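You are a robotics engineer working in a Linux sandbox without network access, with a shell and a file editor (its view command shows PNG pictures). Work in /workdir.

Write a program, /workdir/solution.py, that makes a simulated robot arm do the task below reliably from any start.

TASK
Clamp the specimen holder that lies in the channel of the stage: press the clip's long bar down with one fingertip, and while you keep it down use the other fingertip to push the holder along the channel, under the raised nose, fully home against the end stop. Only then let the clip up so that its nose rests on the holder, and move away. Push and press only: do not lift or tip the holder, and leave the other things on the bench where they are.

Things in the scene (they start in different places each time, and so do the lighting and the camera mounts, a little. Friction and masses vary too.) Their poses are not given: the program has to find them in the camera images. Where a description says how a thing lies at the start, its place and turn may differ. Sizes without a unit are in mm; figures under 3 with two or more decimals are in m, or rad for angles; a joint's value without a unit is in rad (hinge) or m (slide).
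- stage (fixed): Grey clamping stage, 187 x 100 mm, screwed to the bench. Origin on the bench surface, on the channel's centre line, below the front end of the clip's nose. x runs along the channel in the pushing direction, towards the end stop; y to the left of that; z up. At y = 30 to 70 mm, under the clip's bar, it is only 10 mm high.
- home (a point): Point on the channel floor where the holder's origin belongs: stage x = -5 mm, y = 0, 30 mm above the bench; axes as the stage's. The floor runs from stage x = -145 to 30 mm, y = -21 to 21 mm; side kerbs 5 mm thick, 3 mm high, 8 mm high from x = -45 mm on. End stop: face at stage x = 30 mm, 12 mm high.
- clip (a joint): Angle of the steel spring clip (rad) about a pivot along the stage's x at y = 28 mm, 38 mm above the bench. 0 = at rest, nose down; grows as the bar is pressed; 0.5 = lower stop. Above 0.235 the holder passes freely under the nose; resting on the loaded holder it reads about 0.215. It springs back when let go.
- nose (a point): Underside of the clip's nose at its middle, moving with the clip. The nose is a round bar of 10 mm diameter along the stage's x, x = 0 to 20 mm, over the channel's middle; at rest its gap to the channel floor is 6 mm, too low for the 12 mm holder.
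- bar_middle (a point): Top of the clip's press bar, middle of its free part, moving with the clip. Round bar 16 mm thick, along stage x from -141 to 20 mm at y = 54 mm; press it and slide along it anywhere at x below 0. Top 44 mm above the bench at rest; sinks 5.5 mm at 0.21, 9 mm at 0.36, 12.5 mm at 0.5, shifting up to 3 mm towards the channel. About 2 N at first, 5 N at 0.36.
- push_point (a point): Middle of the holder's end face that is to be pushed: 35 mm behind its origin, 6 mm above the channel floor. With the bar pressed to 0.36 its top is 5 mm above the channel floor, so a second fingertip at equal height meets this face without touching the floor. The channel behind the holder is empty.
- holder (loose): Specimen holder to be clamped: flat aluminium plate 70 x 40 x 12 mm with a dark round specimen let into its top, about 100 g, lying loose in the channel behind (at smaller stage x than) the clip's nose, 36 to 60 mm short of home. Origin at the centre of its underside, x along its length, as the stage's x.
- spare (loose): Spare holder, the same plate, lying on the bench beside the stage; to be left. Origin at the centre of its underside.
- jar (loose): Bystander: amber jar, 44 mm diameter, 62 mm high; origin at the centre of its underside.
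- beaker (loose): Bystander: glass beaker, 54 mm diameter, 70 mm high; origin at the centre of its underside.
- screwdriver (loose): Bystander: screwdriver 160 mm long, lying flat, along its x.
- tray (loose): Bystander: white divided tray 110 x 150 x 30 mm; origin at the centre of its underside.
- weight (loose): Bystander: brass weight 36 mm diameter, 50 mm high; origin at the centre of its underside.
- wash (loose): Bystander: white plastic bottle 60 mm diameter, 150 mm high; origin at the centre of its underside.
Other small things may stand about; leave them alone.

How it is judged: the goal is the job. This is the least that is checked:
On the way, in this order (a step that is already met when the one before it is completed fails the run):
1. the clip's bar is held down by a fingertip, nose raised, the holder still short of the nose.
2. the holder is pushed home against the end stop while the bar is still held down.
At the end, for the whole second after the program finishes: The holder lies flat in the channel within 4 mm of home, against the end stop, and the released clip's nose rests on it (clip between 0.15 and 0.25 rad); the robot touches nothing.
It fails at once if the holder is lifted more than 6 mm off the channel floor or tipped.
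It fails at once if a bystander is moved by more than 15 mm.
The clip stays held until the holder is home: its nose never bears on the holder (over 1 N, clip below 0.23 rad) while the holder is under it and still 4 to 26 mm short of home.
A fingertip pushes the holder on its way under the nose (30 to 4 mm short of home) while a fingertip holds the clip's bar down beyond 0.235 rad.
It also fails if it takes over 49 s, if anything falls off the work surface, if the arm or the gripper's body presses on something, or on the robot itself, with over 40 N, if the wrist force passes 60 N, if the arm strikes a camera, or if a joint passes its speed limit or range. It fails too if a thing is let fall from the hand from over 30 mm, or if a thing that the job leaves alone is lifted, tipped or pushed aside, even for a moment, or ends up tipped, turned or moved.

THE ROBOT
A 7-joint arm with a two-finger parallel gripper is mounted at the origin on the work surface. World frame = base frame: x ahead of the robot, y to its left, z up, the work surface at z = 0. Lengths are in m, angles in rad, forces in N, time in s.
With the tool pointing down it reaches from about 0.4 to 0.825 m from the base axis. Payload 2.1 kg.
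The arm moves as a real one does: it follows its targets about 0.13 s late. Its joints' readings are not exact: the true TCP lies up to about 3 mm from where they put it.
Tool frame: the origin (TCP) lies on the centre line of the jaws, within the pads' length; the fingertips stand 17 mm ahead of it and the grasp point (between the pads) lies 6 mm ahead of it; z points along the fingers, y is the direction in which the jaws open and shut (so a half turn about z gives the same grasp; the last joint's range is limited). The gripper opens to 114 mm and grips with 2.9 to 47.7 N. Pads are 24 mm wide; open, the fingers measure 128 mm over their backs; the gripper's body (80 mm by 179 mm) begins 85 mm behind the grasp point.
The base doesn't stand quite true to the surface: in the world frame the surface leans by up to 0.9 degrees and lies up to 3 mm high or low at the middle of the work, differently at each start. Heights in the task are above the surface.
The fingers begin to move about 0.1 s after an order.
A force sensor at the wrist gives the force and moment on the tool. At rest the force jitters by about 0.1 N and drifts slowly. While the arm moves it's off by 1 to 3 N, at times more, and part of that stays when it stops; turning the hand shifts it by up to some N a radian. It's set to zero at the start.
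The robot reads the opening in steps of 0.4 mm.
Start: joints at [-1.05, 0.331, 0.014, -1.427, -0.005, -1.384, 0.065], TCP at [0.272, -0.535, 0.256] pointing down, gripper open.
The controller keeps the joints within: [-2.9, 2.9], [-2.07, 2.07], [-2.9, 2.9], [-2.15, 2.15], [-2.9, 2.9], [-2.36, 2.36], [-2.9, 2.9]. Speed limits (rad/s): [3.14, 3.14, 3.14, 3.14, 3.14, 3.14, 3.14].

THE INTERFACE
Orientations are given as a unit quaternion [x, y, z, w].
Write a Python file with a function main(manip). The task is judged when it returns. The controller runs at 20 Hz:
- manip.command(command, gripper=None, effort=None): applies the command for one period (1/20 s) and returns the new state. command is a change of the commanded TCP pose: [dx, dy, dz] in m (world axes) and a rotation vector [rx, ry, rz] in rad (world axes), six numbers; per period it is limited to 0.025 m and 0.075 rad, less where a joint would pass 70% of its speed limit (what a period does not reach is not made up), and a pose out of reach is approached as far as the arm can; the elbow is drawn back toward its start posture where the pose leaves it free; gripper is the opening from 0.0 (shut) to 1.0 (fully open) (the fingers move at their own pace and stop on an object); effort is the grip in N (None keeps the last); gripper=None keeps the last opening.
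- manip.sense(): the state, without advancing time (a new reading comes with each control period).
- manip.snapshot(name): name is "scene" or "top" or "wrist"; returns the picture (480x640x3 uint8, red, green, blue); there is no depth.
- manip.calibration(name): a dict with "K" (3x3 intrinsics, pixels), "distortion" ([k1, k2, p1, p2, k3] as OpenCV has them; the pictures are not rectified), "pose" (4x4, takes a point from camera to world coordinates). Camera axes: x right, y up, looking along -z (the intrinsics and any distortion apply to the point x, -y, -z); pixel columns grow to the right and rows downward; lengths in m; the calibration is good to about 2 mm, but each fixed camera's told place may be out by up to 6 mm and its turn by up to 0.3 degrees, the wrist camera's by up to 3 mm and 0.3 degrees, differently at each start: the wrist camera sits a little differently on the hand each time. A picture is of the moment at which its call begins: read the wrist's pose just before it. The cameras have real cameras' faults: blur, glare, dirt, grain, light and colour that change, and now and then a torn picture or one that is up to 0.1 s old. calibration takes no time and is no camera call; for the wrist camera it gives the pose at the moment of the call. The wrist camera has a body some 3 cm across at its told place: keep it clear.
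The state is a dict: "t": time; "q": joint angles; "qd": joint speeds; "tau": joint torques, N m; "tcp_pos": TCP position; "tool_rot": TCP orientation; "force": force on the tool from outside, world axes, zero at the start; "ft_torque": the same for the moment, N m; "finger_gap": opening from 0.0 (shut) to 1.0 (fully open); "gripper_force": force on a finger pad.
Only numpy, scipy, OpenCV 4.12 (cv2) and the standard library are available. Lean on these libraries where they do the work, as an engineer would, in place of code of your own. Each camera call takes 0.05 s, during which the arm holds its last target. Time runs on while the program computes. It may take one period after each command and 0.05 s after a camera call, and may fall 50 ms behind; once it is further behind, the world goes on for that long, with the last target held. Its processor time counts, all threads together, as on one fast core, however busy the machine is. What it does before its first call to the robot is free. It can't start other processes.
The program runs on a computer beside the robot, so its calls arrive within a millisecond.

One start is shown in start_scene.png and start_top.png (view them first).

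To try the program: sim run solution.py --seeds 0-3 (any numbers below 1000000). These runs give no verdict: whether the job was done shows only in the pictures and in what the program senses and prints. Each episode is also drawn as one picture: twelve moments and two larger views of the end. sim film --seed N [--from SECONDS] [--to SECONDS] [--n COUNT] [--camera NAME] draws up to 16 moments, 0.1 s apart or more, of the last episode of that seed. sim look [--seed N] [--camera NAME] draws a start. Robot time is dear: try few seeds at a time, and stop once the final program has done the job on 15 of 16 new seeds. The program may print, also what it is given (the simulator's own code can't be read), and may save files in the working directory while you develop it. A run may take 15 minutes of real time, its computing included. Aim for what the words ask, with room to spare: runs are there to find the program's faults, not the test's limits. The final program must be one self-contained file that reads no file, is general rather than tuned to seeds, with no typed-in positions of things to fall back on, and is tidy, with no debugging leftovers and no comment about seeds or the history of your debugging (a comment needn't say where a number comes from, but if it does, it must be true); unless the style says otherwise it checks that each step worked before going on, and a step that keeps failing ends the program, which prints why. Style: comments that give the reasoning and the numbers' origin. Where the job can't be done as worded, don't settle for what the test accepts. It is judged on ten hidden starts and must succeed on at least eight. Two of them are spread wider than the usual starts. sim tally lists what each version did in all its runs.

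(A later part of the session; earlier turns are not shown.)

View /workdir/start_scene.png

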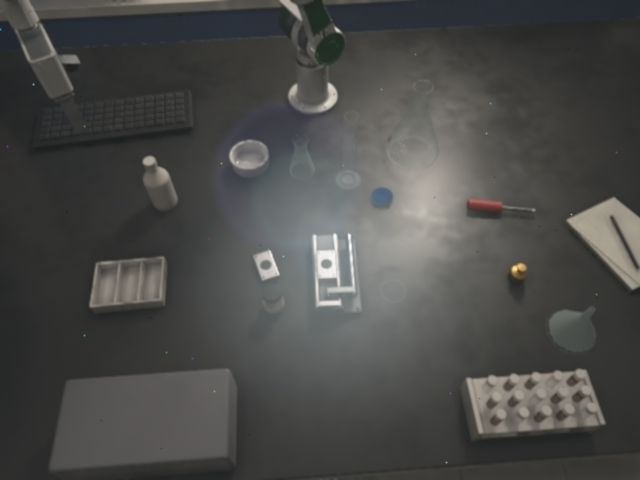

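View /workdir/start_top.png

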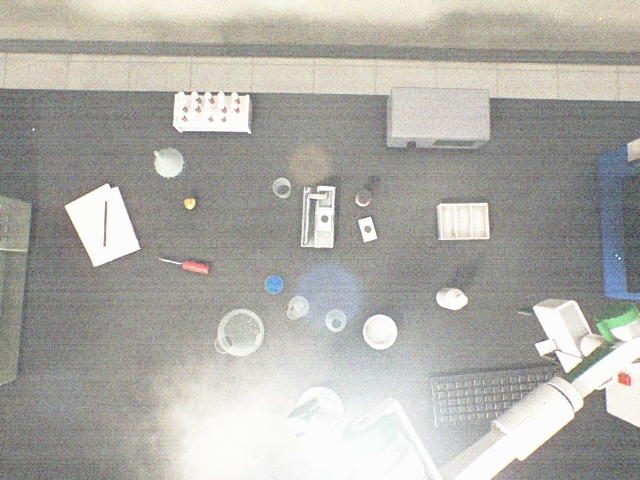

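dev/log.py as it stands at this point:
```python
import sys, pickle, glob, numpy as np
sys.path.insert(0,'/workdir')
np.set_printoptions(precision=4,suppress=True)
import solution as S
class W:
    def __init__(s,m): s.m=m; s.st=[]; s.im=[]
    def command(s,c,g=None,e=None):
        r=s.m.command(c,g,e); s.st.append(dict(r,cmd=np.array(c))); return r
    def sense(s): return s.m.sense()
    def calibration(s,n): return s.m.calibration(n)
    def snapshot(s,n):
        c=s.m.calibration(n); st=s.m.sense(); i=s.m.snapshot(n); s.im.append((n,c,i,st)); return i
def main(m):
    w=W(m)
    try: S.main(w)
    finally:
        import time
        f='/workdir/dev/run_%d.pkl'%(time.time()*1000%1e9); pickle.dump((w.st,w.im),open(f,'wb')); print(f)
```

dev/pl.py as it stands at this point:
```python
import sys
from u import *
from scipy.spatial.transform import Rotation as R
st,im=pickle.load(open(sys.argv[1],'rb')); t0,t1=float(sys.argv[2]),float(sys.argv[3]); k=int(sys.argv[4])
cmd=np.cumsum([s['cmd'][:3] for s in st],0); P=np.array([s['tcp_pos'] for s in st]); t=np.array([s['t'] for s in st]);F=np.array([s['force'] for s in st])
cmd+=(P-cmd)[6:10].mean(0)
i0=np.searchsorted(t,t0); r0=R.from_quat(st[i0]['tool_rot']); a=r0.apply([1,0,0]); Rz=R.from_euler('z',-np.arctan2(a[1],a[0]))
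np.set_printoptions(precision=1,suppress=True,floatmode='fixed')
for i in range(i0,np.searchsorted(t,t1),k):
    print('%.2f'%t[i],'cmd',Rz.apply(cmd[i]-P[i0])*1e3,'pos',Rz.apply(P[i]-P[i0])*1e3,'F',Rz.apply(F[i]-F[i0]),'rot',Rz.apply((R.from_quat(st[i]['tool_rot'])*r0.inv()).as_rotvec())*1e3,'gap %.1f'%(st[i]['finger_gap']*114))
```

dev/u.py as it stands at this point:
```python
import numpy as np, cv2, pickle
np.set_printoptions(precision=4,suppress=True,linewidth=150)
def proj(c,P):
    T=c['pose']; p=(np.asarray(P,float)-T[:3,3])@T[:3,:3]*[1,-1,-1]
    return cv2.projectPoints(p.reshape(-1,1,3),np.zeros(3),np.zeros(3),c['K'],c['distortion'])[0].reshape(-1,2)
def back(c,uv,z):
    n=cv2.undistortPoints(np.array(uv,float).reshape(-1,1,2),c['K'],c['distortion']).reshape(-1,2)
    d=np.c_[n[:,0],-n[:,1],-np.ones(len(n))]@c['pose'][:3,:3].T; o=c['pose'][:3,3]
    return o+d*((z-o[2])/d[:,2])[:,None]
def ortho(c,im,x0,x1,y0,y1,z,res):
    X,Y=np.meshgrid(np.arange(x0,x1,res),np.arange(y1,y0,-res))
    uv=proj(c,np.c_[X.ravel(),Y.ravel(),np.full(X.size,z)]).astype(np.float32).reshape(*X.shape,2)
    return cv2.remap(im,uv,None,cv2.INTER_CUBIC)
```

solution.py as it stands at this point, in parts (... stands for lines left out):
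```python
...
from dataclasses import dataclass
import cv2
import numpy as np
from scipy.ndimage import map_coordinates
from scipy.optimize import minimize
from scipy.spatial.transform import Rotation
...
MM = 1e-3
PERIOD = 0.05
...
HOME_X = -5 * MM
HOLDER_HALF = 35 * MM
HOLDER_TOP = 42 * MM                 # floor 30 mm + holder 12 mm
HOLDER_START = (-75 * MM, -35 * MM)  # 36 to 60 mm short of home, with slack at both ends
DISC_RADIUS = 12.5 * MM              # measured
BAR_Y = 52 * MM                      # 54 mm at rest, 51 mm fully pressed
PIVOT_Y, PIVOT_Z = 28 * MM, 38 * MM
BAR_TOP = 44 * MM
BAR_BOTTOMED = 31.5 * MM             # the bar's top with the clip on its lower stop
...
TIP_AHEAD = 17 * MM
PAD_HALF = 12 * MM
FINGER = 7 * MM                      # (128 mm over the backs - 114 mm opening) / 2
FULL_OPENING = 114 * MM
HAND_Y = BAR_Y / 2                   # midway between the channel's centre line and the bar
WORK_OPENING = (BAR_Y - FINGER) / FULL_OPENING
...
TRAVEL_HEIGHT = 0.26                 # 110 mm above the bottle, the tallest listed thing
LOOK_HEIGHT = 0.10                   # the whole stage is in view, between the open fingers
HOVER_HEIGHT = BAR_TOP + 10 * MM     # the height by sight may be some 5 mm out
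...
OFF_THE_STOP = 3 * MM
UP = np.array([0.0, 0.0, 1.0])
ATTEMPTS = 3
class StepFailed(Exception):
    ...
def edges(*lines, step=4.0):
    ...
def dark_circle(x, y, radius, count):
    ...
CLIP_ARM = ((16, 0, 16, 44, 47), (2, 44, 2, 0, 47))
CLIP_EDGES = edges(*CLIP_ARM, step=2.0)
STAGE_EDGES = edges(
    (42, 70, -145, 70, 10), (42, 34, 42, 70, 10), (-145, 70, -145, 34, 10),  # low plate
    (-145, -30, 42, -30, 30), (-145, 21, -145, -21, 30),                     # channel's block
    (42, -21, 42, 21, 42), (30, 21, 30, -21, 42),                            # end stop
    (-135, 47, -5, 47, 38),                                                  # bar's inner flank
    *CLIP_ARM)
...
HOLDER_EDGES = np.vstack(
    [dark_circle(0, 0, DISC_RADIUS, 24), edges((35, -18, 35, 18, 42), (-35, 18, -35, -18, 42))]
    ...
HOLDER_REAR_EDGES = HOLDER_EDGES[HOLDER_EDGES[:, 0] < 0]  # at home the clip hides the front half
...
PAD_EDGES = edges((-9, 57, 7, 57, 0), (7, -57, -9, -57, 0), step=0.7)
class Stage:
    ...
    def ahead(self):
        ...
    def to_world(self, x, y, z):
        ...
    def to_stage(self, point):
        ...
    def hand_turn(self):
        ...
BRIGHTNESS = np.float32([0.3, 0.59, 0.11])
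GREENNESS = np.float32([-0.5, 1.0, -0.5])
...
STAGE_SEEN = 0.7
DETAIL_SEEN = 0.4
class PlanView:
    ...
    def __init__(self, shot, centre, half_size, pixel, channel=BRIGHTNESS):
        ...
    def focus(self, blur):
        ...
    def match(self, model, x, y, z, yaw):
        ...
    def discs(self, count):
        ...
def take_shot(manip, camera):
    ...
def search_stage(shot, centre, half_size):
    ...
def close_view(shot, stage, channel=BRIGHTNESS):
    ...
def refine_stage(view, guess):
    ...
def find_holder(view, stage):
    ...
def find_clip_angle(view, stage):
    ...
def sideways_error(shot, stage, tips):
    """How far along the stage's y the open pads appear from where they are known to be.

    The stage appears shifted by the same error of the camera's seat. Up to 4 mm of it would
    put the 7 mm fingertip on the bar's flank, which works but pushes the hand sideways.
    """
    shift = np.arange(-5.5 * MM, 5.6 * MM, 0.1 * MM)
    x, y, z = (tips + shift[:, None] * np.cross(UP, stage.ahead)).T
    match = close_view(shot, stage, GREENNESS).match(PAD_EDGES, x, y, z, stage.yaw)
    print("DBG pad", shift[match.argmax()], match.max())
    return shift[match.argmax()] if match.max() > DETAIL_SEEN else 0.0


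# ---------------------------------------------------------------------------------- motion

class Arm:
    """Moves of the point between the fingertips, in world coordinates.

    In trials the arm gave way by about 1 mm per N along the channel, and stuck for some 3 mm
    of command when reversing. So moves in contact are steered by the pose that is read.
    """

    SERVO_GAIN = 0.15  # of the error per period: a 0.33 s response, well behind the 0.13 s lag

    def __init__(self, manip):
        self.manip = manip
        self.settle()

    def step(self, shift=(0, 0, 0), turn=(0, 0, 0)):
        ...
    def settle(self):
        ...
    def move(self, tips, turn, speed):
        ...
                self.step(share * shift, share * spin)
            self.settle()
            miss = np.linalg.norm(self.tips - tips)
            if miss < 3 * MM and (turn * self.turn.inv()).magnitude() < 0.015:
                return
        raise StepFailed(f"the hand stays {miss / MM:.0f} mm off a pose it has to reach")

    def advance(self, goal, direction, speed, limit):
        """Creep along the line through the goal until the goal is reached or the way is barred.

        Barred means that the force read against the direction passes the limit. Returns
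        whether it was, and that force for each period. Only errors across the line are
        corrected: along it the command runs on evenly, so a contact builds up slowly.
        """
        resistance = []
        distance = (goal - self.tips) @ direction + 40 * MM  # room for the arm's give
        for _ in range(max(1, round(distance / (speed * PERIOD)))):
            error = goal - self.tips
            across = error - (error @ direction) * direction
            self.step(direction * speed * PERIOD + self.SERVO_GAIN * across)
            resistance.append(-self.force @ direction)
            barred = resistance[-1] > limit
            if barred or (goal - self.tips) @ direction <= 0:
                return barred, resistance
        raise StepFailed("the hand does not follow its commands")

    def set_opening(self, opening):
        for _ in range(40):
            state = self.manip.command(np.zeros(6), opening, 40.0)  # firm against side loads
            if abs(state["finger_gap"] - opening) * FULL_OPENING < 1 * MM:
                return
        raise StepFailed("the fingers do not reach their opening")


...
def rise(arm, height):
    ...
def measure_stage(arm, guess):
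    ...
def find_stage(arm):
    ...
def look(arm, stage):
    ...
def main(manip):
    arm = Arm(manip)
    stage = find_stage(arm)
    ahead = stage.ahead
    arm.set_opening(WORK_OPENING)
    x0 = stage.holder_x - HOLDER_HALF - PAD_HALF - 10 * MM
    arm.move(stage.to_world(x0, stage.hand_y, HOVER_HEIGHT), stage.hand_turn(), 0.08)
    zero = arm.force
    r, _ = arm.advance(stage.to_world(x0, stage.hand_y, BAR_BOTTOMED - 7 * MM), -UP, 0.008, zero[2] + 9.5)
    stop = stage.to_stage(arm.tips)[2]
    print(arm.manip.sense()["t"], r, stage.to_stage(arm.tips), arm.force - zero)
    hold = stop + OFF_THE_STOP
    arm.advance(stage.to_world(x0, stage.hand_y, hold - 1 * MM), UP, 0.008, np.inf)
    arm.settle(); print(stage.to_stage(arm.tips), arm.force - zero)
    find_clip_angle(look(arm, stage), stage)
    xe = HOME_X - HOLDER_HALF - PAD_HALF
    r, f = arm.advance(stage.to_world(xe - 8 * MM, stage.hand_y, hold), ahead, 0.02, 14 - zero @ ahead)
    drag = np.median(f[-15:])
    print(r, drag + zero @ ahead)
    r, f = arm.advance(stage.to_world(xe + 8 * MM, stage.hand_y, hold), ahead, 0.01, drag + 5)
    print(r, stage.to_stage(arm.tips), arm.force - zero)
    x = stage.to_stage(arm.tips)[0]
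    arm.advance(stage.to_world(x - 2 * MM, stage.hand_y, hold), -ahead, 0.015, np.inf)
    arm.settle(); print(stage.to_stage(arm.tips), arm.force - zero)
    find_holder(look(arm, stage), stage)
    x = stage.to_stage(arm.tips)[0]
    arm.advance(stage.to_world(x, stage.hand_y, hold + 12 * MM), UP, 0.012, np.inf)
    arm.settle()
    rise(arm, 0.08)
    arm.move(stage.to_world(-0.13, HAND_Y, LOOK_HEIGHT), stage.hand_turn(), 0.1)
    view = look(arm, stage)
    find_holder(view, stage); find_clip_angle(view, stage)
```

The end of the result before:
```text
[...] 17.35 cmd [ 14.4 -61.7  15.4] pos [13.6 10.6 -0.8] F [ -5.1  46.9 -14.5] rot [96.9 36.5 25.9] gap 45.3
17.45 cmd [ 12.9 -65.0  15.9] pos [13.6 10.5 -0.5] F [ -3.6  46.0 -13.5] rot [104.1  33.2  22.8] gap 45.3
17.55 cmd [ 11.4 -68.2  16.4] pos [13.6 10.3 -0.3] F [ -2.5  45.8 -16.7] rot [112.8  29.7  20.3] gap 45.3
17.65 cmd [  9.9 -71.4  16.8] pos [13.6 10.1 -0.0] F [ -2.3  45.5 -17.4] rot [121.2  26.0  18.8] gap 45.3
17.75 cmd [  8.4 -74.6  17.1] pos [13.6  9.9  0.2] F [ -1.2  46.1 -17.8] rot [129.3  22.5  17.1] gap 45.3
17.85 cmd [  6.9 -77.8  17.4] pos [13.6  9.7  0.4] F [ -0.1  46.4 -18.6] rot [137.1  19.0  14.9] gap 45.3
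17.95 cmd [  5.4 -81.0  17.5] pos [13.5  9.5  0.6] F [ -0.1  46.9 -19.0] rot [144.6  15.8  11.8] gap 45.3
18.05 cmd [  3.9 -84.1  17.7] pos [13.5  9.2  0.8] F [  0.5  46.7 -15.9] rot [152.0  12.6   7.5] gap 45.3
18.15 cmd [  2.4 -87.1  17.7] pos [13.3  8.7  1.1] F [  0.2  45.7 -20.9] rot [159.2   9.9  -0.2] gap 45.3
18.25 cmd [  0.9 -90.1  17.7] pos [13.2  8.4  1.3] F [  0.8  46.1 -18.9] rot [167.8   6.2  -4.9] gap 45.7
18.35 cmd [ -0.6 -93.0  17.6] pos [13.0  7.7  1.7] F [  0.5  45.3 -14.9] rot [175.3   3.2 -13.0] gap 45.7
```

```bash
cd /workdir; python3 - <<'E'
s=open('solution.py').read()
a=s.index('    def advance(self'); b=s.index('    def set_opening')
s=s[:a]+'''    def creep(self, direction, speed, distance, height=None):
        """Yield once per period while the command runs on evenly, for at most the distance.

        The height, if given, is held by feedback. The sideways place is not: friction pins the
        fingertip to the bar, so a correction would pile up and then throw it off the bar.
        """
        lift = 0.0
        for _ in range(round(distance / (speed * PERIOD))):
            change = 0.0 if height is None else self.HEIGHT_GAIN * (height - self.tips[2])
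            change = np.clip(lift + change, -self.MOST_LIFT, self.MOST_LIFT) - lift
            lift += change
            self.step(direction * speed * PERIOD + change * UP)
            if np.linalg.norm(self.force - self.zero) > self.MOST_FORCE:
                raise StepFailed("the hand meets more force than the job needs")
            yield
        raise StepFailed("the hand does not get where it is sent")

'''+s[b:]
s=s.replace('''    SERVO_GAIN = 0.15  # of the error per period: a 0.33 s response, well behind the 0.13 s lag
''','''    HEIGHT_GAIN = 0.1  # of the error per period: a 0.5 s response, well behind the 0.13 s lag
    MOST_LIFT = 6 * MM
    MOST_FORCE = 20.0
''')
a=s.index('    zero = arm.force\n    r, _')
s=s[:a]+'''    zero = arm.zero = arm.force
    T = lambda: manip.sense()["t"]
    tops = stage.origin[2] + BAR_TOP + np.arange(-7, 7, 0.2) * MM
    heights, forces = [], []
    for _ in arm.creep(-UP, 0.008, 0.035):
        heights.append(arm.tips[2]); forces.append(arm.force[2])
        depth = tops[:, None] - heights
        spring = np.where(depth > 0, 2 + depth / (3 * MM), 0)
        top = tops[np.var(forces - spring, axis=1).argmin()]
        if top - arm.tips[2] > 8 * MM:
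            break
    hold = top - 9 * MM
    arm.settle(); print(T(), top - stage.origin[2], stage.to_stage(arm.tips), arm.force - zero)
    find_clip_angle(look(arm, stage), stage)
    xe = HOME_X - HOLDER_HALF - PAD_HALF
    f = []
    for _ in arm.creep(ahead, 0.02, 0.1, hold):
        f.append(-arm.force @ ahead)
        if stage.to_stage(arm.tips)[0] > xe - 8 * MM: break
    drag = np.median(f[-15:])
    print(T(), drag + zero @ ahead)
    for _ in arm.creep(ahead, 0.01, 0.03, hold):
        if -arm.force @ ahead > drag + 5: break
    print(T(), stage.to_stage(arm.tips), arm.force - zero)
    x = stage.to_stage(arm.tips)[0]
    for _ in arm.creep(-ahead, 0.015, 0.04, hold):
        if stage.to_stage(arm.tips)[0] < x - 1.5 * MM: break
    arm.settle(); print(T(), stage.to_stage(arm.tips), arm.force - zero)
    find_holder(look(arm, stage), stage)
    for _ in arm.creep(UP, 0.012, 0.03):
        if arm.tips[2] > top + 3 * MM: break
    arm.settle()
    arm.move(stage.to_world(-0.075, HAND_Y, 0.08), stage.hand_turn(), 0.1)
    arm.move(stage.to_world(-0.13, HAND_Y, LOOK_HEIGHT), stage.hand_turn(), 0.1)
    view = look(arm, stage)
    find_holder(view, stage); find_clip_angle(view, stage)
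'''
open('solution.py','w').write(s)
E
sim run dev/log.py --seeds 0; cd dev; python3 pl.py $(ls -t run_*|head -1) 9.3 24 2
```

```text
seed 0: ran (22.33 s, 0.13 s of it while the program computed)
  peaks (forces smoothed over 0.04 s; joint_speed as a share of its limit): {'wrist_N': 14.89, 'joint_speed': 0.15}
  printed:
    DBG Stage(origin=array([ 0.662 , -0.1081,  0.    ]), yaw=np.float64(-0.3665191429188092), holder_x=np.float64(-0.04499999999999997), match=np.float64(1.2507909093363059), hand_y=0.026000000000000002)
    DBG stage [ 0.6567 -0.1029  0.0001 -0.3294] 1.27005871151258
    DBG holder -0.04449999999999997 1.3637483061362259
    DBG pad -0.0006999999999999871 0.9841861075308568
    11.9333 0.0454 [-0.1005  0.0269  0.036 ] [1.4974 1.2985 4.0008]
    DBG clip 0.34999999999999976 1.4962121848676446
    14.2333 4.741362231207976
    15.7333 [-0.0486  0.027   0.0362] [-9.1396  4.167   8.9171]
    17.2833 [-0.0584  0.0271  0.0369] [ 4.4207 -0.1911  3.9042]
    DBG holder -0.004499999999999935 1.0936854395958056
    DBG holder -0.003999999999999934 0.9140618035398268
    DBG clip 0.23999999999999985 1.3702339507684274
    /workdir/dev/run_221892737.pkl
seed 0 drawn, picture: /workdir/pics/film_7_0.png
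1 run
9.33 cmd [ 1.2  4.0 -4.2] pos [0.0 0.0 0.0] F [0.0 0.0 0.0] rot [0.0 0.0 0.0] gap 44.9
9.43 cmd [ 1.2  4.0 -5.0] pos [-0.2 -0.1 -0.2] F [0.0 0.1 0.3] rot [-0.2  0.3 -0.0] gap 44.9
9.53 cmd [ 1.2  4.0 -5.8] pos [-0.4 -0.1 -1.2] F [ 0.3 -0.0 -0.4] rot [-0.5  1.5 -0.0] gap 44.9
9.63 cmd [ 1.2  4.0 -6.6] pos [-0.5 -0.1 -2.4] F [ 0.5 -0.2 -0.0] rot [-0.7  2.2  0.1] gap 44.9
9.73 cmd [ 1.2  4.0 -7.4] pos [-0.4 -0.1 -3.5] F [ 0.1 -0.3 -0.2] rot [-0.8  2.6  0.0] gap 44.9
9.83 cmd [ 1.2  4.0 -8.2] pos [-0.3 -0.1 -4.5] F [ 0.1 -0.1  0.2] rot [-0.8  2.8 -0.0] gap 44.9
9.93 cmd [ 1.2  4.0 -9.0] pos [-0.2 -0.0 -5.3] F [-0.4 -0.1 -0.0] rot [-0.8  2.8  0.0] gap 44.9
10.03 cmd [ 1.2  4.0 -9.8] pos [-0.1 -0.0 -6.1] F [-0.2  0.2 -0.4] rot [-0.8  2.7 -0.1] gap 44.9
10.13 cmd [  1.2   4.0 -10.6] pos [ 0.1  0.0 -6.8] F [ 0.2  0.2 -0.4] rot [-0.7  2.5 -0.0] gap 44.9
10.23 cmd [  1.2   4.0 -11.4] pos [ 0.2  0.1 -7.5] F [-0.4  0.0 -0.0] rot [-0.6  2.2 -0.0] gap 44.9
10.33 cmd [  1.2   4.0 -12.2] pos [ 0.1  0.1 -8.4] F [ 0.2 -0.1 -0.3] rot [-0.7  2.4  0.0] gap 44.9
10.43 cmd [  1.2   4.0 -13.0] pos [-0.1 -0.0 -9.3] F [ 0.1  0.1 -0.1] rot [-0.8  2.8 -0.0] gap 44.9
10.53 cmd [  1.2   4.0 -13.8] pos [-0.1  0.0 -9.8] F [-0.0  0.1  1.8] rot [-0.8  2.7  1.0] gap 44.9
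10.63 cmd [  1.2   4.0 -14.6] pos [ -0.1   0.2 -10.5] F [ 0.4 -0.1  2.2] rot [-0.6  2.6  1.7] gap 44.9
10.73 cmd [  1.2   4.0 -15.4] pos [ -0.1   0.3 -11.5] F [0.0 0.1 2.4] rot [-0.4  2.5  1.2] gap 44.9
10.83 cmd [  1.2   4.0 -16.2] pos [ -0.1   0.4 -12.4] F [-0.4  0.2  2.6] rot [-0.3  2.4  1.0] gap 44.9
10.93 cmd [  1.2   4.0 -17.0] pos [ -0.1   0.5 -13.3] F [-0.1  0.4  2.5] rot [-0.1  2.3  1.9] gap 44.9
11.03 cmd [  1.2   4.0 -17.8] pos [ -0.1   0.6 -14.1] F [-0.1  0.7  2.6] rot [-0.1  2.3  1.5] gap 44.9
11.13 cmd [  1.2   4.0 -18.6] pos [ -0.1   0.4 -14.9] F [-0.2  0.3  4.0] rot [-0.4  2.3  0.8] gap 44.9
11.23 cmd [  1.2   4.0 -19.4] pos [ -0.1   0.3 -15.6] F [-0.4  1.1  3.3] rot [-0.4  2.3  0.1] gap 44.9
11.33 cmd [  1.2   4.0 -20.2] pos [ -0.1   0.2 -16.5] F [-0.5  0.6  3.4] rot [-0.5  2.4 -0.1] gap 44.9
11.43 cmd [  1.2   4.0 -21.0] pos [ -0.1   0.2 -17.3] F [0.0 0.9 3.4] rot [-0.5  2.4 -1.5] gap 44.9
11.53 cmd [  1.2   4.0 -21.4] pos [ -0.1   0.2 -18.1] F [-0.1  0.8  4.1] rot [-0.6  2.5 -1.8] gap 44.9
11.63 cmd [  1.2   4.0 -21.4] pos [ -0.1   0.1 -18.5] F [0.1 1.0 4.5] rot [-0.6  2.5 -1.2] gap 44.9
11.73 cmd [  1.2   4.0 -21.4] pos [ -0.1   0.1 -18.7] F [0.6 1.2 4.2] rot [-0.6  2.4 -0.9] gap 44.9
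11.83 cmd [  1.2   4.0 -21.4] pos [ -0.1   0.0 -18.7] F [0.6 1.2 4.1] rot [-0.7  2.4 -0.7] gap 44.9
11.93 cmd [  1.2   4.0 -21.4] pos [ -0.1   0.1 -18.8] F [1.2 1.4 4.2] rot [-0.6  2.3 -0.5] gap 44.9
12.18 cmd [  3.2   4.0 -21.3] pos [ -0.1   0.0 -19.1] F [1.5 1.7 4.5] rot [-0.7  2.5 -0.2] gap 44.9
12.28 cmd [  5.2   4.0 -21.2] pos [ -0.6  -0.2 -19.9] F [0.0 1.8 1.2] rot [-1.8  6.6  0.9] gap 44.9
12.38 cmd [  7.2   4.0 -20.9] pos [ -0.2  -0.2 -19.9] F [-1.2  1.4  4.4] rot [-3.0 10.6  7.9] gap 44.9
12.48 cmd [  9.2   4.0 -20.6] pos [  0.0  -0.1 -19.7] F [-3.3  1.0  5.0] rot [-4.4 15.8  9.2] gap 44.9
12.58 cmd [ 11.2   4.0 -20.3] pos [  1.3  -0.0 -20.1] F [-4.9  1.2  4.3] rot [-4.3 17.2  7.6] gap 44.9
12.68 cmd [ 13.2   4.0 -20.0] pos [  5.1   0.4 -19.3] F [-4.6  0.3  3.9] rot [-2.9 12.9  5.3] gap 44.9
12.78 cmd [ 15.2   4.0 -19.9] pos [  8.8   0.4 -18.4] F [-4.8  1.0  4.1] rot [-1.8  9.0  3.0] gap 44.9
12.88 cmd [ 17.2   4.0 -19.9] pos [ 11.9   0.5 -18.0] F [-4.9  1.0  4.1] rot [-0.8  6.3  1.0] gap 44.9
12.98 cmd [ 19.2   4.0 -20.1] pos [ 14.3   0.4 -17.9] F [-4.2  0.7  3.9] rot [-0.5  5.3  0.4] gap 44.9
13.08 cmd [ 21.2   4.0 -20.2] pos [ 16.6   0.2 -17.8] F [-3.8  1.6  4.0] rot [-0.6  4.7  0.3] gap 44.9
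13.18 cmd [ 23.2   4.0 -20.3] pos [ 18.9   0.1 -17.8] F [-4.7  1.4  3.9] rot [-0.8  4.2  0.1] gap 44.9
13.28 cmd [ 25.2   4.0 -20.4] pos [ 21.0  -0.0 -17.8] F [-4.7  0.8  3.2] rot [-0.9  3.9  0.0] gap 44.9
13.38 cmd [ 27.2   4.0 -20.6] pos [ 23.2  -0.2 -17.8] F [-4.5  1.1  3.6] rot [-1.0  3.6 -0.2] gap 44.9
13.48 cmd [ 29.2   4.0 -20.7] pos [ 25.2  -0.3 -17.9] F [-5.5  1.2  4.1] rot [-1.2  3.5 -0.2] gap 44.9
13.58 cmd [ 31.2   4.0 -20.8] pos [ 27.3  -0.5 -17.9] F [-4.6  0.9  4.3] rot [-1.3  3.3 -0.4] gap 44.9
13.68 cmd [ 33.2   4.0 -20.9] pos [ 29.3  -0.6 -18.1] F [-4.4  1.1  4.4] rot [-1.5  3.3 -0.7] gap 44.9
13.78 cmd [ 35.2   4.0 -20.9] pos [ 31.3  -0.7 -18.2] F [-4.8  1.0  4.7] rot [-1.5  3.3 -0.9] gap 44.9
13.88 cmd [ 37.2   4.0 -21.0] pos [ 33.3  -0.9 -18.3] F [-5.3  0.8  4.3] rot [-1.5  3.3 -1.1] gap 44.9
13.98 cmd [ 39.2   4.0 -21.0] pos [ 35.3  -1.0 -18.4] F [-5.4  1.1  5.2] rot [-1.6  3.3 -1.4] gap 44.9
14.08 cmd [ 41.2   4.0 -21.0] pos [ 37.5  -1.1 -18.3] F [-5.0  1.1  4.8] rot [-1.8  2.9 -1.2] gap 44.9
14.18 cmd [ 43.2   4.0 -21.0] pos [ 39.8  -1.1 -18.4] F [-4.6  0.8  3.5] rot [-2.0  2.0 -1.1] gap 44.9
14.28 cmd [ 44.7   4.0 -21.1] pos [ 41.4  -1.0 -18.4] F [-4.7  0.3  4.3] rot [-2.0  3.2 -0.6] gap 44.9
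14.38 cmd [ 45.7   4.0 -21.1] pos [ 42.7  -1.0 -18.5] F [-4.6 -0.1  4.6] rot [-1.9  3.6 -0.8] gap 44.9
14.48 cmd [ 46.7   4.0 -21.1] pos [ 43.9  -0.9 -18.5] F [-4.9  0.2  4.7] rot [-1.8  3.4 -0.7] gap 44.9
14.58 cmd [ 47.7   4.0 -21.1] pos [ 45.0  -0.7 -18.5] F [-4.6  0.2  4.0] rot [-1.6  3.3 -0.6] gap 44.9
14.68 cmd [ 48.7   4.0 -21.1] pos [ 46.0  -0.6 -18.5] F [-4.7  0.2  4.2] rot [-1.5  3.2 -0.5] gap 44.9
14.78 cmd [ 49.7   4.0 -21.0] pos [ 47.0  -0.4 -18.5] F [-4.5  0.2  4.5] rot [-1.3  3.1 -0.4] gap 44.9
14.88 cmd [ 50.7   4.0 -21.0] pos [ 48.0  -0.3 -18.5] F [-4.4 -0.4  3.8] rot [-1.1  3.1 -0.3] gap 44.9
14.98 cmd [ 51.7   4.0 -21.0] pos [ 49.0  -0.0 -18.5] F [-4.7  0.2  3.8] rot [-0.9  3.1 -0.0] gap 44.9
15.08 cmd [ 52.7   4.0 -21.0] pos [ 50.0   0.1 -18.4] F [-4.8  0.5  4.2] rot [-0.8  3.1  0.1] gap 44.9
15.18 cmd [ 53.7   4.0 -21.0] pos [ 50.8   0.2 -18.5] F [-4.9  0.5  4.4] rot [-0.7  3.7  0.1] gap 44.9
15.28 cmd [ 54.7   4.0 -21.0] pos [ 51.1   0.2 -18.5] F [-5.8  0.4  5.4] rot [-0.9  5.3 -0.2] gap 44.9
15.38 cmd [ 55.7   4.0 -21.0] pos [ 51.2   0.2 -18.6] F [-7.0  0.1  6.1] rot [-1.1  7.5 -0.9] gap 44.9
15.48 cmd [ 56.7   4.0 -21.0] pos [ 51.5   0.1 -18.6] F [-8.3  0.2  7.3] rot [-1.4  9.2 -4.7] gap 44.9
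15.58 cmd [ 57.7   4.0 -20.9] pos [ 51.9   0.1 -18.6] F [-8.7  0.0  7.5] rot [ -1.6  10.7 -10.7] gap 44.9
15.68 cmd [ 58.7   4.0 -20.9] pos [ 51.9   0.1 -18.7] F [-9.6  0.5  8.4] rot [ -1.9  13.1 -10.7] gap 44.9
15.78 cmd [ 58.4   4.0 -20.8] pos [ 52.0   0.1 -18.7] F [-10.9   0.7   9.5] rot [ -2.1  15.1 -11.3] gap 44.9
15.88 cmd [ 56.9   4.0 -20.8] pos [ 52.0   0.1 -18.7] F [-11.1   0.4   9.3] rot [ -2.2  15.3 -11.2] gap 44.9
15.98 cmd [ 55.4   4.0 -20.7] pos [ 52.0   0.1 -18.7] F [-11.2   0.6   9.4] rot [ -2.2  15.3 -11.2] gap 44.9
16.08 cmd [ 53.9   4.0 -20.7] pos [ 52.0   0.1 -18.7] F [-10.0   0.7   9.8] rot [ -1.8  13.9 -11.1] gap 44.9
16.18 cmd [ 52.4   4.0 -20.6] pos [ 51.9   0.1 -18.7] F [-8.6  0.7  8.8] rot [ -1.2  10.9 -11.2] gap 44.9
16.28 cmd [ 50.9   4.0 -20.6] pos [ 51.8   0.1 -18.7] F [-6.9  0.3  5.9] rot [ -0.8   7.5 -11.6] gap 44.9
16.38 cmd [ 49.4   4.0 -20.6] pos [ 51.8   0.1 -18.6] F [-5.0 -0.2  6.0] rot [ -0.3   4.2 -11.6] gap 44.9
16.48 cmd [ 47.9   4.0 -20.5] pos [ 51.7   0.1 -18.5] F [-2.6  0.3  4.2] rot [  0.3   0.8 -11.5] gap 44.9
16.58 cmd [ 46.4   4.0 -20.5] pos [ 51.5   0.1 -18.4] F [-0.4  0.6  3.1] rot [ 0.9 -3.6 -9.7] gap 44.9
16.68 cmd [ 44.9   4.0 -20.5] pos [ 51.4   0.1 -18.0] F [1.1 0.7 2.7] rot [ 1.8 -9.6 -7.6] gap 44.9
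16.78 cmd [ 43.4   4.0 -20.7] pos [ 50.2   0.2 -16.8] F [3.4 0.7 3.4] rot [  1.6 -11.5  -3.8] gap 44.9
16.88 cmd [ 42.7   4.0 -20.9] pos [ 46.9   0.2 -16.9] F [4.7 0.7 3.8] rot [ 1.1 -7.9 -2.7] gap 44.9
16.98 cmd [ 42.7   4.0 -20.9] pos [ 44.5   0.2 -17.3] F [4.2 0.7 3.8] rot [ 0.4 -4.3 -1.6] gap 44.9
17.08 cmd [ 42.7   4.0 -20.9] pos [ 43.2   0.2 -17.6] F [4.2 0.7 4.5] rot [-0.0 -1.9 -0.9] gap 44.9
17.18 cmd [ 42.7   4.0 -20.9] pos [ 42.4   0.2 -17.8] F [3.8 0.9 3.8] rot [-0.3 -0.2 -0.5] gap 44.9
17.28 cmd [ 42.7   4.0 -20.9] pos [ 42.0   0.2 -18.0] F [4.1 0.9 3.8] rot [-0.5  0.9 -0.2] gap 44.9
17.53 cmd [ 42.7   4.0 -19.7] pos [ 41.3   0.2 -18.1] F [4.3 0.9 2.9] rot [-0.6  2.6  0.1] gap 44.9
17.63 cmd [ 42.7   4.0 -18.5] pos [ 40.6   0.2 -17.6] F [3.8 1.5 2.8] rot [-0.8  4.1  0.2] gap 44.9
17.73 cmd [ 42.7   4.0 -17.3] pos [ 40.0   0.1 -16.8] F [3.2 1.4 3.0] rot [-1.0  5.3  0.5] gap 44.9
17.83 cmd [ 42.7   4.0 -16.1] pos [ 39.4  -0.0 -16.0] F [3.2 1.7 3.2] rot [-1.4  6.6  0.6] gap 44.9
17.93 cmd [ 42.7   4.0 -14.9] pos [ 38.0  -0.4 -15.4] F [1.4 1.2 2.7] rot [-2.3 10.0  0.7] gap 44.9
18.03 cmd [ 42.7   4.0 -13.7] pos [ 36.6  -1.2 -15.2] F [0.4 0.4 0.1] rot [-3.7 13.8  1.3] gap 44.9
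18.13 cmd [ 42.7   4.0 -12.5] pos [ 36.3  -1.7 -14.3] F [-0.6 -0.1 -0.4] rot [-4.5 14.7  1.9] gap 44.9
18.23 cmd [ 42.7   4.0 -11.3] pos [ 38.4  -1.1 -12.2] F [-0.0 -1.1 -0.7] rot [-3.0  9.6  1.3] gap 44.9
18.33 cmd [ 42.7   4.0 -10.1] pos [ 39.4  -0.8 -10.1] F [ 0.3 -0.3  0.2] rot [-2.3  7.2  0.6] gap 44.9
18.43 cmd [42.7  4.0 -8.9] pos [40.1 -0.6 -8.4] F [-0.5 -0.2  0.1] rot [-1.8  5.6  0.3] gap 44.9
18.53 cmd [42.7  4.0 -7.7] pos [40.5 -0.5 -6.8] F [-0.2 -0.1  0.3] rot [-1.5  4.6  0.1] gap 44.9
18.63 cmd [42.7  4.0 -7.1] pos [40.8 -0.4 -5.5] F [-0.4  0.2 -0.7] rot [-1.3  4.1 -0.0] gap 44.9
18.73 cmd [42.7  4.0 -7.1] pos [41.0 -0.3 -4.7] F [-0.3  0.1 -0.2] rot [-1.2  3.6 -0.1] gap 44.9
18.83 cmd [42.7  4.0 -7.1] pos [41.0 -0.3 -4.6] F [-0.4  0.1 -0.4] rot [-1.1  3.5 -0.1] gap 44.9
18.93 cmd [42.7  4.0 -7.1] pos [41.0 -0.3 -4.6] F [-0.1  0.0 -0.6] rot [-1.2  3.5 -0.1] gap 44.9
19.03 cmd [42.7  4.0 -7.1] pos [41.0 -0.2 -4.5] F [-0.2 -0.2 -0.5] rot [-1.1  3.5  0.1] gap 44.9
19.13 cmd [39.7  3.8 -1.5] pos [40.8 -0.1 -4.1] F [-0.1 -0.6 -0.8] rot [-1.2  3.6  0.2] gap 44.9
19.23 cmd [33.2  3.5 11.1] pos [39.4  0.3  2.0] F [-1.2 -0.1 -0.3] rot [-0.5  1.6  0.3] gap 44.9
19.33 cmd [27.9  3.3 21.1] pos [34.5  0.2 13.4] F [-0.5 -1.2 -1.6] rot [-0.3  0.3  0.4] gap 44.9
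19.43 cmd [27.1  3.3 22.6] pos [28.7 -0.2 23.0] F [-0.6  0.2  0.2] rot [-0.8  2.1  0.6] gap 44.9
19.53 cmd [27.1  3.3 22.6] pos [25.7 -0.8 25.8] F [-0.0 -0.1 -0.1] rot [-1.7  5.2  0.5] gap 44.9
19.63 cmd [27.1  3.3 22.6] pos [25.2 -0.8 25.6] F [-0.1  0.5 -0.1] rot [-1.6  5.3  0.5] gap 44.9
19.73 cmd [27.1  3.3 22.6] pos [25.0 -0.9 25.4] F [-0.0  0.2  0.2] rot [-1.7  5.6  0.2] gap 44.9
19.83 cmd [27.1  3.3 22.6] pos [25.3 -0.8 25.3] F [-0.1 -0.1 -0.3] rot [-1.4  4.8  0.1] gap 44.9
19.93 cmd [23.4  3.3 23.9] pos [25.9 -0.7 25.1] F [-0.1 -0.2 -0.2] rot [-0.6  1.9  0.1] gap 44.9
20.03 cmd [13.4  3.3 27.6] pos [22.6 -0.9 26.1] F [ 0.4 -0.2 -0.7] rot [-0.4  1.3 -0.6] gap 44.9
20.13 cmd [-0.3  3.3 32.5] pos [13.5 -2.1 29.4] F [ 1.5 -0.8 -0.6] rot [-0.8  2.5 -2.5] gap 44.9
20.23 cmd [-14.0   3.3  37.5] pos [ 0.5 -2.2 34.5] F [-0.9 -0.8 -0.8] rot [-1.1  2.9 -2.5] gap 44.9
20.33 cmd [-24.0   3.3  41.1] pos [-13.2  -0.7  39.6] F [ 0.4 -0.6 -0.6] rot [-1.2  3.3  0.5] gap 44.9
20.43 cmd [-27.7   3.3  42.5] pos [-25.6   0.3  43.4] F [-1.3  0.3 -0.0] rot [-2.2  8.8  3.2] gap 44.9
20.53 cmd [-27.7   3.3  42.5] pos [-29.2  -0.1  45.1] F [-0.1 -0.2  0.0] rot [-1.9  6.0  2.4] gap 44.9
20.63 cmd [-27.7   3.3  42.5] pos [-29.8  -0.4  45.1] F [ 0.3 -0.1 -0.4] rot [-1.8  5.1  1.6] gap 44.9
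20.73 cmd [-27.7   3.3  42.5] pos [-29.8  -0.7  45.0] F [-0.1  0.2 -0.4] rot [-1.6  4.7  0.8] gap 44.9
20.83 cmd [-27.7   3.3  42.5] pos [-29.4  -0.8  45.0] F [-0.1 -0.1  0.2] rot [-1.2  3.6  0.2] gap 44.9
```

View /workdir/pics/film_7_0.png

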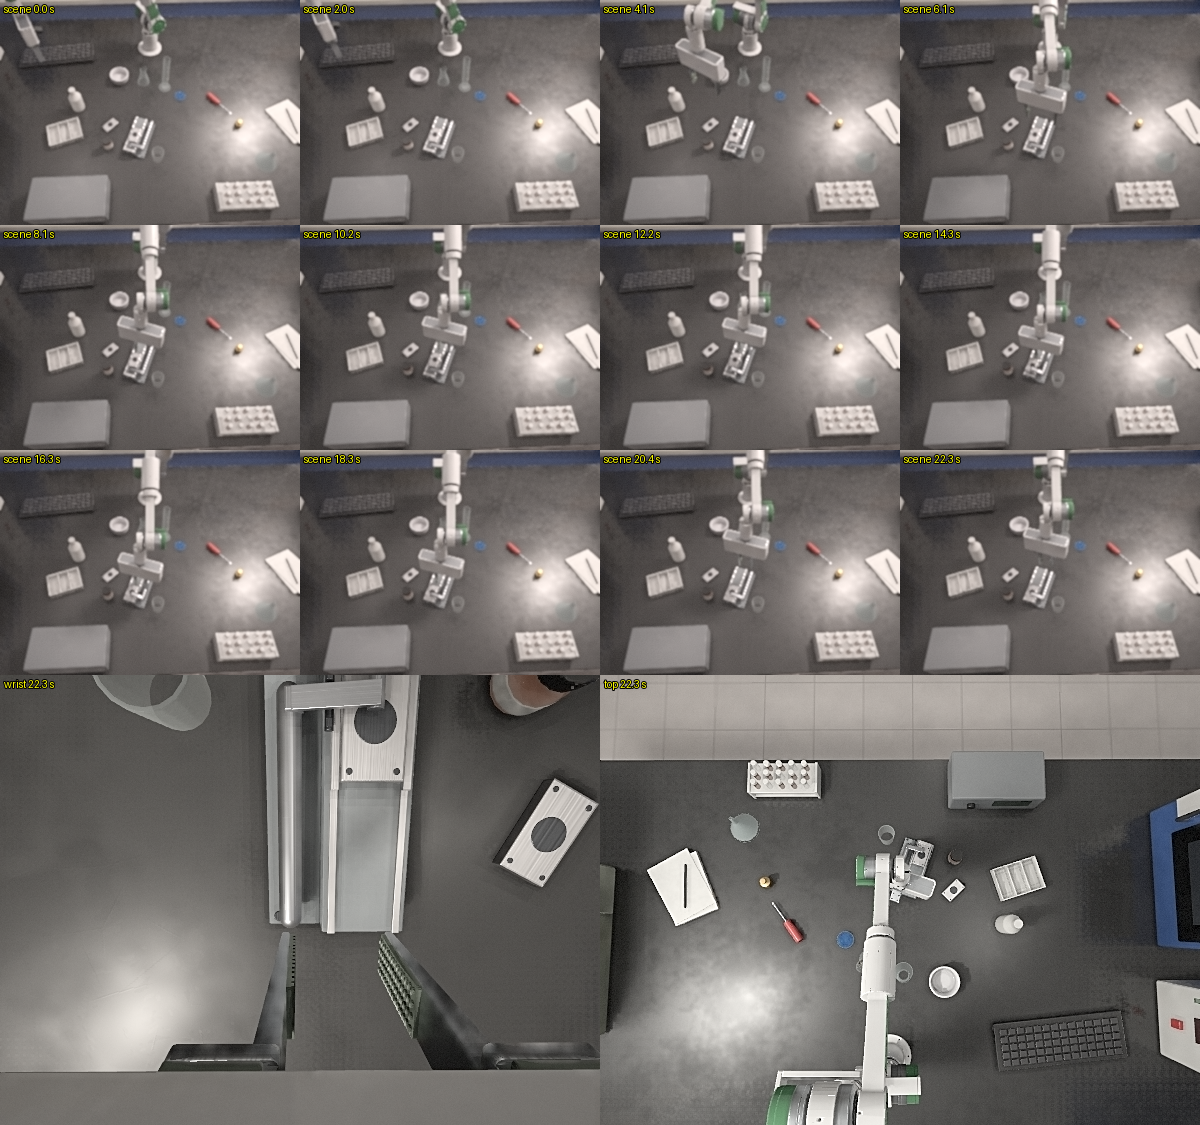

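```bash
cd /workdir; time (for s in $(seq 16 75); do for c in scene top; do f=$(sim look --seed $s --camera $c | awk '{print $2}'); mv $f dev/L_${c}_$s.png; done; done); cd dev; cat > t2.py <<'E'
import sys,time; sys.path.insert(0,'..')
from u import *
import solution as S
d0=pickle.load(open('c0.pkl','rb'))
b=back(d0['scene'][0],[(351,186)],0.005)[0]
print(b,[(z,proj(d0['scene'][0],[[b[0],b[1],z]])[0].round()) for z in (.15,.18,.2,.22)])
for s in range(4,76):
    o=f'{s}'
    for n in ('scene','top'):
        g=cv2.imread(f'L_{n}_{s}.png')[...,::-1].astype('f4')
        f=sorted(S.search_stage((g,d0[n][0]),(0.5,0),0.5),key=lambda s:-s.match)
        o+=' | %.2f %.2f yaw %d h %d m %.2f %.2f'%(*f[0].origin[:2],np.degrees(f[0].yaw),f[0].holder_x*1e3,f[0].match,f[1].match)
    print(o,'r %.3f'%np.linalg.norm(f[0].to_world(f[0].holder_x-.057,.026,0)))
E
python3 t2.py
```

```text
[0.3021 0.0722 0.005 ] [(0.15, array([355., 147.])), (0.18, array([356., 138.])), (0.2, array([357., 131.])), (0.22, array([357., 125.]))]
4 | 0.66 -0.08 yaw -18 h -47 m 1.07 0.40 | 0.65 -0.09 yaw -18 h -47 m 1.13 0.28 r 0.559
5 | 0.60 0.01 yaw -6 h -65 m 0.92 0.34 | 0.62 -0.00 yaw -9 h -62 m 1.26 0.36 r 0.508
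6 | 0.86 0.33 yaw -177 h -35 m 0.43 0.35 | 0.57 0.02 yaw -6 h -38 m 1.17 0.36 r 0.478
7 | 0.54 0.08 yaw -6 h -59 m 0.75 0.52 | 0.56 0.03 yaw -12 h -56 m 1.32 0.43 r 0.464
8 | 0.68 0.24 yaw 12 h -41 m 1.01 0.35 | 0.68 0.22 yaw 9 h -41 m 1.14 0.30 r 0.625
9 | 0.56 -0.13 yaw 12 h -47 m 1.09 0.40 | 0.57 -0.13 yaw 12 h -44 m 1.08 0.49 r 0.483
10 | 0.67 -0.00 yaw -14 h -50 m 1.06 0.44 | 0.73 -0.01 yaw -14 h -50 m 1.21 0.46 r 0.629
11 | 0.53 0.10 yaw -21 h -62 m 1.18 0.46 | 0.53 0.07 yaw -18 h -59 m 1.07 0.34 r 0.444
12 | 0.52 0.17 yaw -14 h -56 m 1.25 0.56 | 0.53 0.15 yaw -12 h -56 m 1.17 0.46 r 0.467
13 | 0.62 0.00 yaw -9 h -62 m 1.23 0.42 | 0.62 -0.01 yaw -9 h -62 m 0.97 0.38 r 0.511
14 | 0.56 -0.12 yaw 14 h -50 m 0.82 0.29 | 0.60 -0.12 yaw 12 h -50 m 1.29 0.37 r 0.504
15 | 0.56 -0.03 yaw -18 h -50 m 1.06 0.41 | 0.59 -0.05 yaw -21 h -50 m 1.05 0.43 r 0.494
16 | 0.59 -0.12 yaw -6 h -50 m 1.21 0.49 | 0.59 -0.15 yaw -6 h -47 m 1.12 0.36 r 0.504
17 | 0.61 -0.06 yaw -3 h -59 m 1.00 0.41 | 0.62 -0.09 yaw -6 h -59 m 1.29 0.53 r 0.505
18 | 0.54 0.13 yaw -18 h -41 m 0.98 0.44 | 0.57 0.09 yaw -18 h -41 m 0.95 0.31 r 0.507
19 | 0.62 0.01 yaw -18 h -56 m 1.23 0.50 | 0.62 0.01 yaw -18 h -56 m 1.21 0.51 r 0.527
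20 | 0.51 0.04 yaw 3 h -53 m 1.10 0.53 | 0.55 0.05 yaw 0 h -53 m 1.19 0.63 r 0.446
21 | 0.67 -0.02 yaw -12 h -50 m 1.25 0.37 | 0.68 -0.01 yaw -14 h -50 m 1.10 0.47 r 0.585
22 | 0.63 -0.03 yaw 6 h -53 m 1.23 0.38 | 0.64 -0.07 yaw 6 h -53 m 1.38 0.26 r 0.527
23 | 0.73 0.03 yaw -18 h -50 m 1.12 0.35 | 0.72 0.01 yaw -18 h -47 m 1.03 0.34 r 0.631
24 | 0.52 0.06 yaw 0 h -50 m 1.06 0.41 | 0.53 0.02 yaw 0 h -50 m 1.10 0.36 r 0.428
25 | 0.61 -0.23 yaw -9 h -65 m 1.21 0.44 | 0.63 -0.24 yaw -3 h -62 m 1.08 0.48 r 0.556
26 | 0.87 0.36 yaw -180 h -38 m 0.49 0.46 | 0.56 -0.06 yaw 6 h -41 m 1.24 0.41 r 0.463
27 | 0.61 -0.03 yaw -9 h -44 m 1.33 0.68 | 0.62 -0.06 yaw -9 h -41 m 1.37 0.51 r 0.524
28 | 0.60 0.19 yaw -18 h -65 m 1.11 0.33 | 0.58 0.17 yaw -21 h -62 m 1.07 0.45 r 0.528
29 | 0.63 -0.04 yaw -12 h -59 m 1.21 0.35 | 0.63 -0.09 yaw -9 h -59 m 1.24 0.42 r 0.523
30 | 0.53 0.10 yaw 6 h -44 m 1.08 0.60 | 0.52 0.09 yaw 6 h -47 m 1.17 0.42 r 0.422
31 | 0.88 0.29 yaw -81 h -53 m 0.41 0.39 | 0.62 -0.22 yaw -3 h -44 m 0.95 0.47 r 0.559
32 | 0.56 -0.02 yaw -6 h -47 m 1.13 0.48 | 0.61 -0.03 yaw -6 h -47 m 1.04 0.44 r 0.506
33 | 0.66 0.09 yaw -12 h -47 m 0.96 0.51 | 0.70 0.06 yaw -12 h -47 m 1.23 0.48 r 0.609
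34 | 0.56 0.20 yaw 3 h -53 m 0.84 0.43 | 0.60 0.20 yaw 6 h -53 m 1.08 0.34 r 0.528
35 | 0.87 0.30 yaw -84 h -65 m 0.42 0.40 | 0.52 -0.13 yaw 18 h -59 m 1.14 0.42 r 0.428
36 | 0.59 -0.06 yaw -3 h -47 m 1.00 0.28 | 0.58 -0.04 yaw -6 h -47 m 1.32 0.58 r 0.474
37 | 0.60 -0.07 yaw 9 h -56 m 1.06 0.25 | 0.58 -0.09 yaw 9 h -56 m 1.20 0.36 r 0.467
38 | 0.62 0.06 yaw 9 h -41 m 1.00 0.69 | 0.65 0.01 yaw 3 h -41 m 1.27 0.26 r 0.547
39 | 0.63 0.07 yaw -6 h -47 m 1.09 0.30 | 0.62 0.07 yaw -9 h -50 m 1.01 0.30 r 0.534
40 | 0.58 0.11 yaw -21 h -47 m 1.07 0.36 | 0.59 0.08 yaw -18 h -44 m 1.08 0.43 r 0.518
41 | 0.63 0.02 yaw 14 h -44 m 1.04 0.47 | 0.65 0.01 yaw 12 h -44 m 1.13 0.35 r 0.541
42 | 0.62 -0.07 yaw 9 h -65 m 0.96 0.38 | 0.66 -0.08 yaw 6 h -62 m 1.32 0.52 r 0.547
43 | 0.66 -0.17 yaw 14 h -50 m 0.91 0.46 | 0.65 -0.19 yaw 12 h -50 m 1.17 0.57 r 0.571
44 | 0.62 -0.16 yaw 18 h -59 m 1.05 0.40 | 0.60 -0.16 yaw 21 h -59 m 1.27 0.43 r 0.519
45 | 0.63 -0.06 yaw 12 h -53 m 0.89 0.41 | 0.64 -0.09 yaw 12 h -50 m 1.42 0.55 r 0.539
46 | 0.58 -0.19 yaw 0 h -41 m 0.89 0.47 | 0.63 -0.20 yaw 6 h -41 m 1.24 0.54 r 0.561
47 | 0.64 0.10 yaw -14 h -41 m 1.09 0.31 | 0.65 0.10 yaw -14 h -41 m 1.16 0.37 r 0.585
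48 | 0.60 -0.05 yaw 6 h -47 m 0.97 0.39 | 0.62 -0.10 yaw 6 h -47 m 1.18 0.58 r 0.517
49 | 0.64 0.02 yaw 3 h -50 m 1.01 0.30 | 0.65 -0.01 yaw 6 h -47 m 1.28 0.33 r 0.539
50 | 0.68 0.05 yaw 18 h -59 m 1.08 0.41 | 0.69 0.04 yaw 18 h -56 m 1.29 0.44 r 0.574
51 | 0.59 -0.14 yaw -6 h -47 m 0.64 0.37 | 0.60 -0.16 yaw -12 h -44 m 1.26 0.58 r 0.515
52 | 0.55 -0.01 yaw -21 h -50 m 1.21 0.61 | 0.55 -0.03 yaw -21 h -50 m 1.31 0.43 r 0.457
53 | 0.58 0.10 yaw 18 h -62 m 1.03 0.44 | 0.61 0.11 yaw 18 h -62 m 1.32 0.65 r 0.494
54 | 0.60 0.12 yaw 6 h -59 m 1.01 0.45 | 0.63 0.11 yaw 3 h -59 m 1.32 0.27 r 0.533
55 | 0.60 0.12 yaw -12 h -53 m 0.88 0.42 | 0.60 0.09 yaw -12 h -50 m 1.15 0.48 r 0.518
56 | 0.67 -0.11 yaw 12 h -50 m 0.97 0.48 | 0.69 -0.12 yaw 9 h -50 m 1.38 0.23 r 0.590
57 | 0.59 0.11 yaw -9 h -53 m 1.06 0.40 | 0.58 0.07 yaw -6 h -53 m 1.29 0.45 r 0.486
58 | 0.50 0.12 yaw -12 h -44 m 0.92 0.46 | 0.50 0.07 yaw -14 h -41 m 1.16 0.34 r 0.425
59 | 0.54 0.04 yaw -3 h -59 m 1.08 0.28 | 0.57 0.05 yaw -6 h -59 m 1.00 0.31 r 0.462
60 | 0.54 -0.14 yaw 21 h -41 m 1.07 0.36 | 0.52 -0.14 yaw 18 h -41 m 1.21 0.47 r 0.445
61 | 0.61 0.13 yaw 9 h -53 m 1.19 0.37 | 0.63 0.10 yaw 9 h -53 m 1.21 0.51 r 0.524
62 | 0.64 -0.01 yaw -9 h -47 m 0.92 0.48 | 0.67 -0.03 yaw -9 h -44 m 1.32 0.33 r 0.572
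63 | 0.62 0.11 yaw 0 h -59 m 1.10 0.35 | 0.64 0.12 yaw 0 h -59 m 1.18 0.36 r 0.542
64 | 0.56 -0.09 yaw -6 h -44 m 1.16 0.43 | 0.58 -0.12 yaw -6 h -41 m 1.47 0.57 r 0.493
65 | 0.66 0.03 yaw -12 h -44 m 1.18 0.34 | 0.70 -0.00 yaw -12 h -41 m 1.10 0.34 r 0.605
66 | 0.88 0.31 yaw -180 h -38 m 0.39 0.38 | 0.60 -0.10 yaw 3 h -50 m 1.25 0.39 r 0.497
67 | 0.66 -0.05 yaw -12 h -47 m 1.13 0.31 | 0.66 -0.05 yaw -9 h -50 m 1.36 0.48 r 0.556
68 | 0.61 0.21 yaw 6 h -41 m 1.03 0.32 | 0.61 0.19 yaw 6 h -41 m 1.10 0.40 r 0.549
69 | 0.65 -0.06 yaw 12 h -53 m 1.12 0.35 | 0.65 -0.07 yaw 9 h -53 m 1.10 0.51 r 0.544
70 | 0.66 -0.03 yaw 21 h -47 m 1.15 0.36 | 0.68 -0.04 yaw 18 h -44 m 1.32 0.26 r 0.581
71 | 0.72 -0.05 yaw 3 h -59 m 1.28 0.43 | 0.71 -0.09 yaw 6 h -59 m 1.24 0.56 r 0.599
72 | 0.55 -0.09 yaw -18 h -47 m 1.24 0.29 | 0.55 -0.12 yaw -18 h -44 m 1.16 0.32 r 0.466
73 | 0.60 0.02 yaw 18 h -62 m 1.00 0.34 | 0.63 -0.03 yaw 18 h -59 m 1.26 0.58 r 0.514
74 | 0.68 0.12 yaw 6 h -50 m 1.10 0.33 | 0.68 0.09 yaw 6 h -50 m 1.02 0.38 r 0.584
75 | 0.61 -0.10 yaw 9 h -44 m 0.98 0.26 | 0.59 -0.12 yaw 9 h -41 m 1.07 0.50 r 0.503

real	4m7.653s
user	0m3.843s
sys	0m1.120s
```

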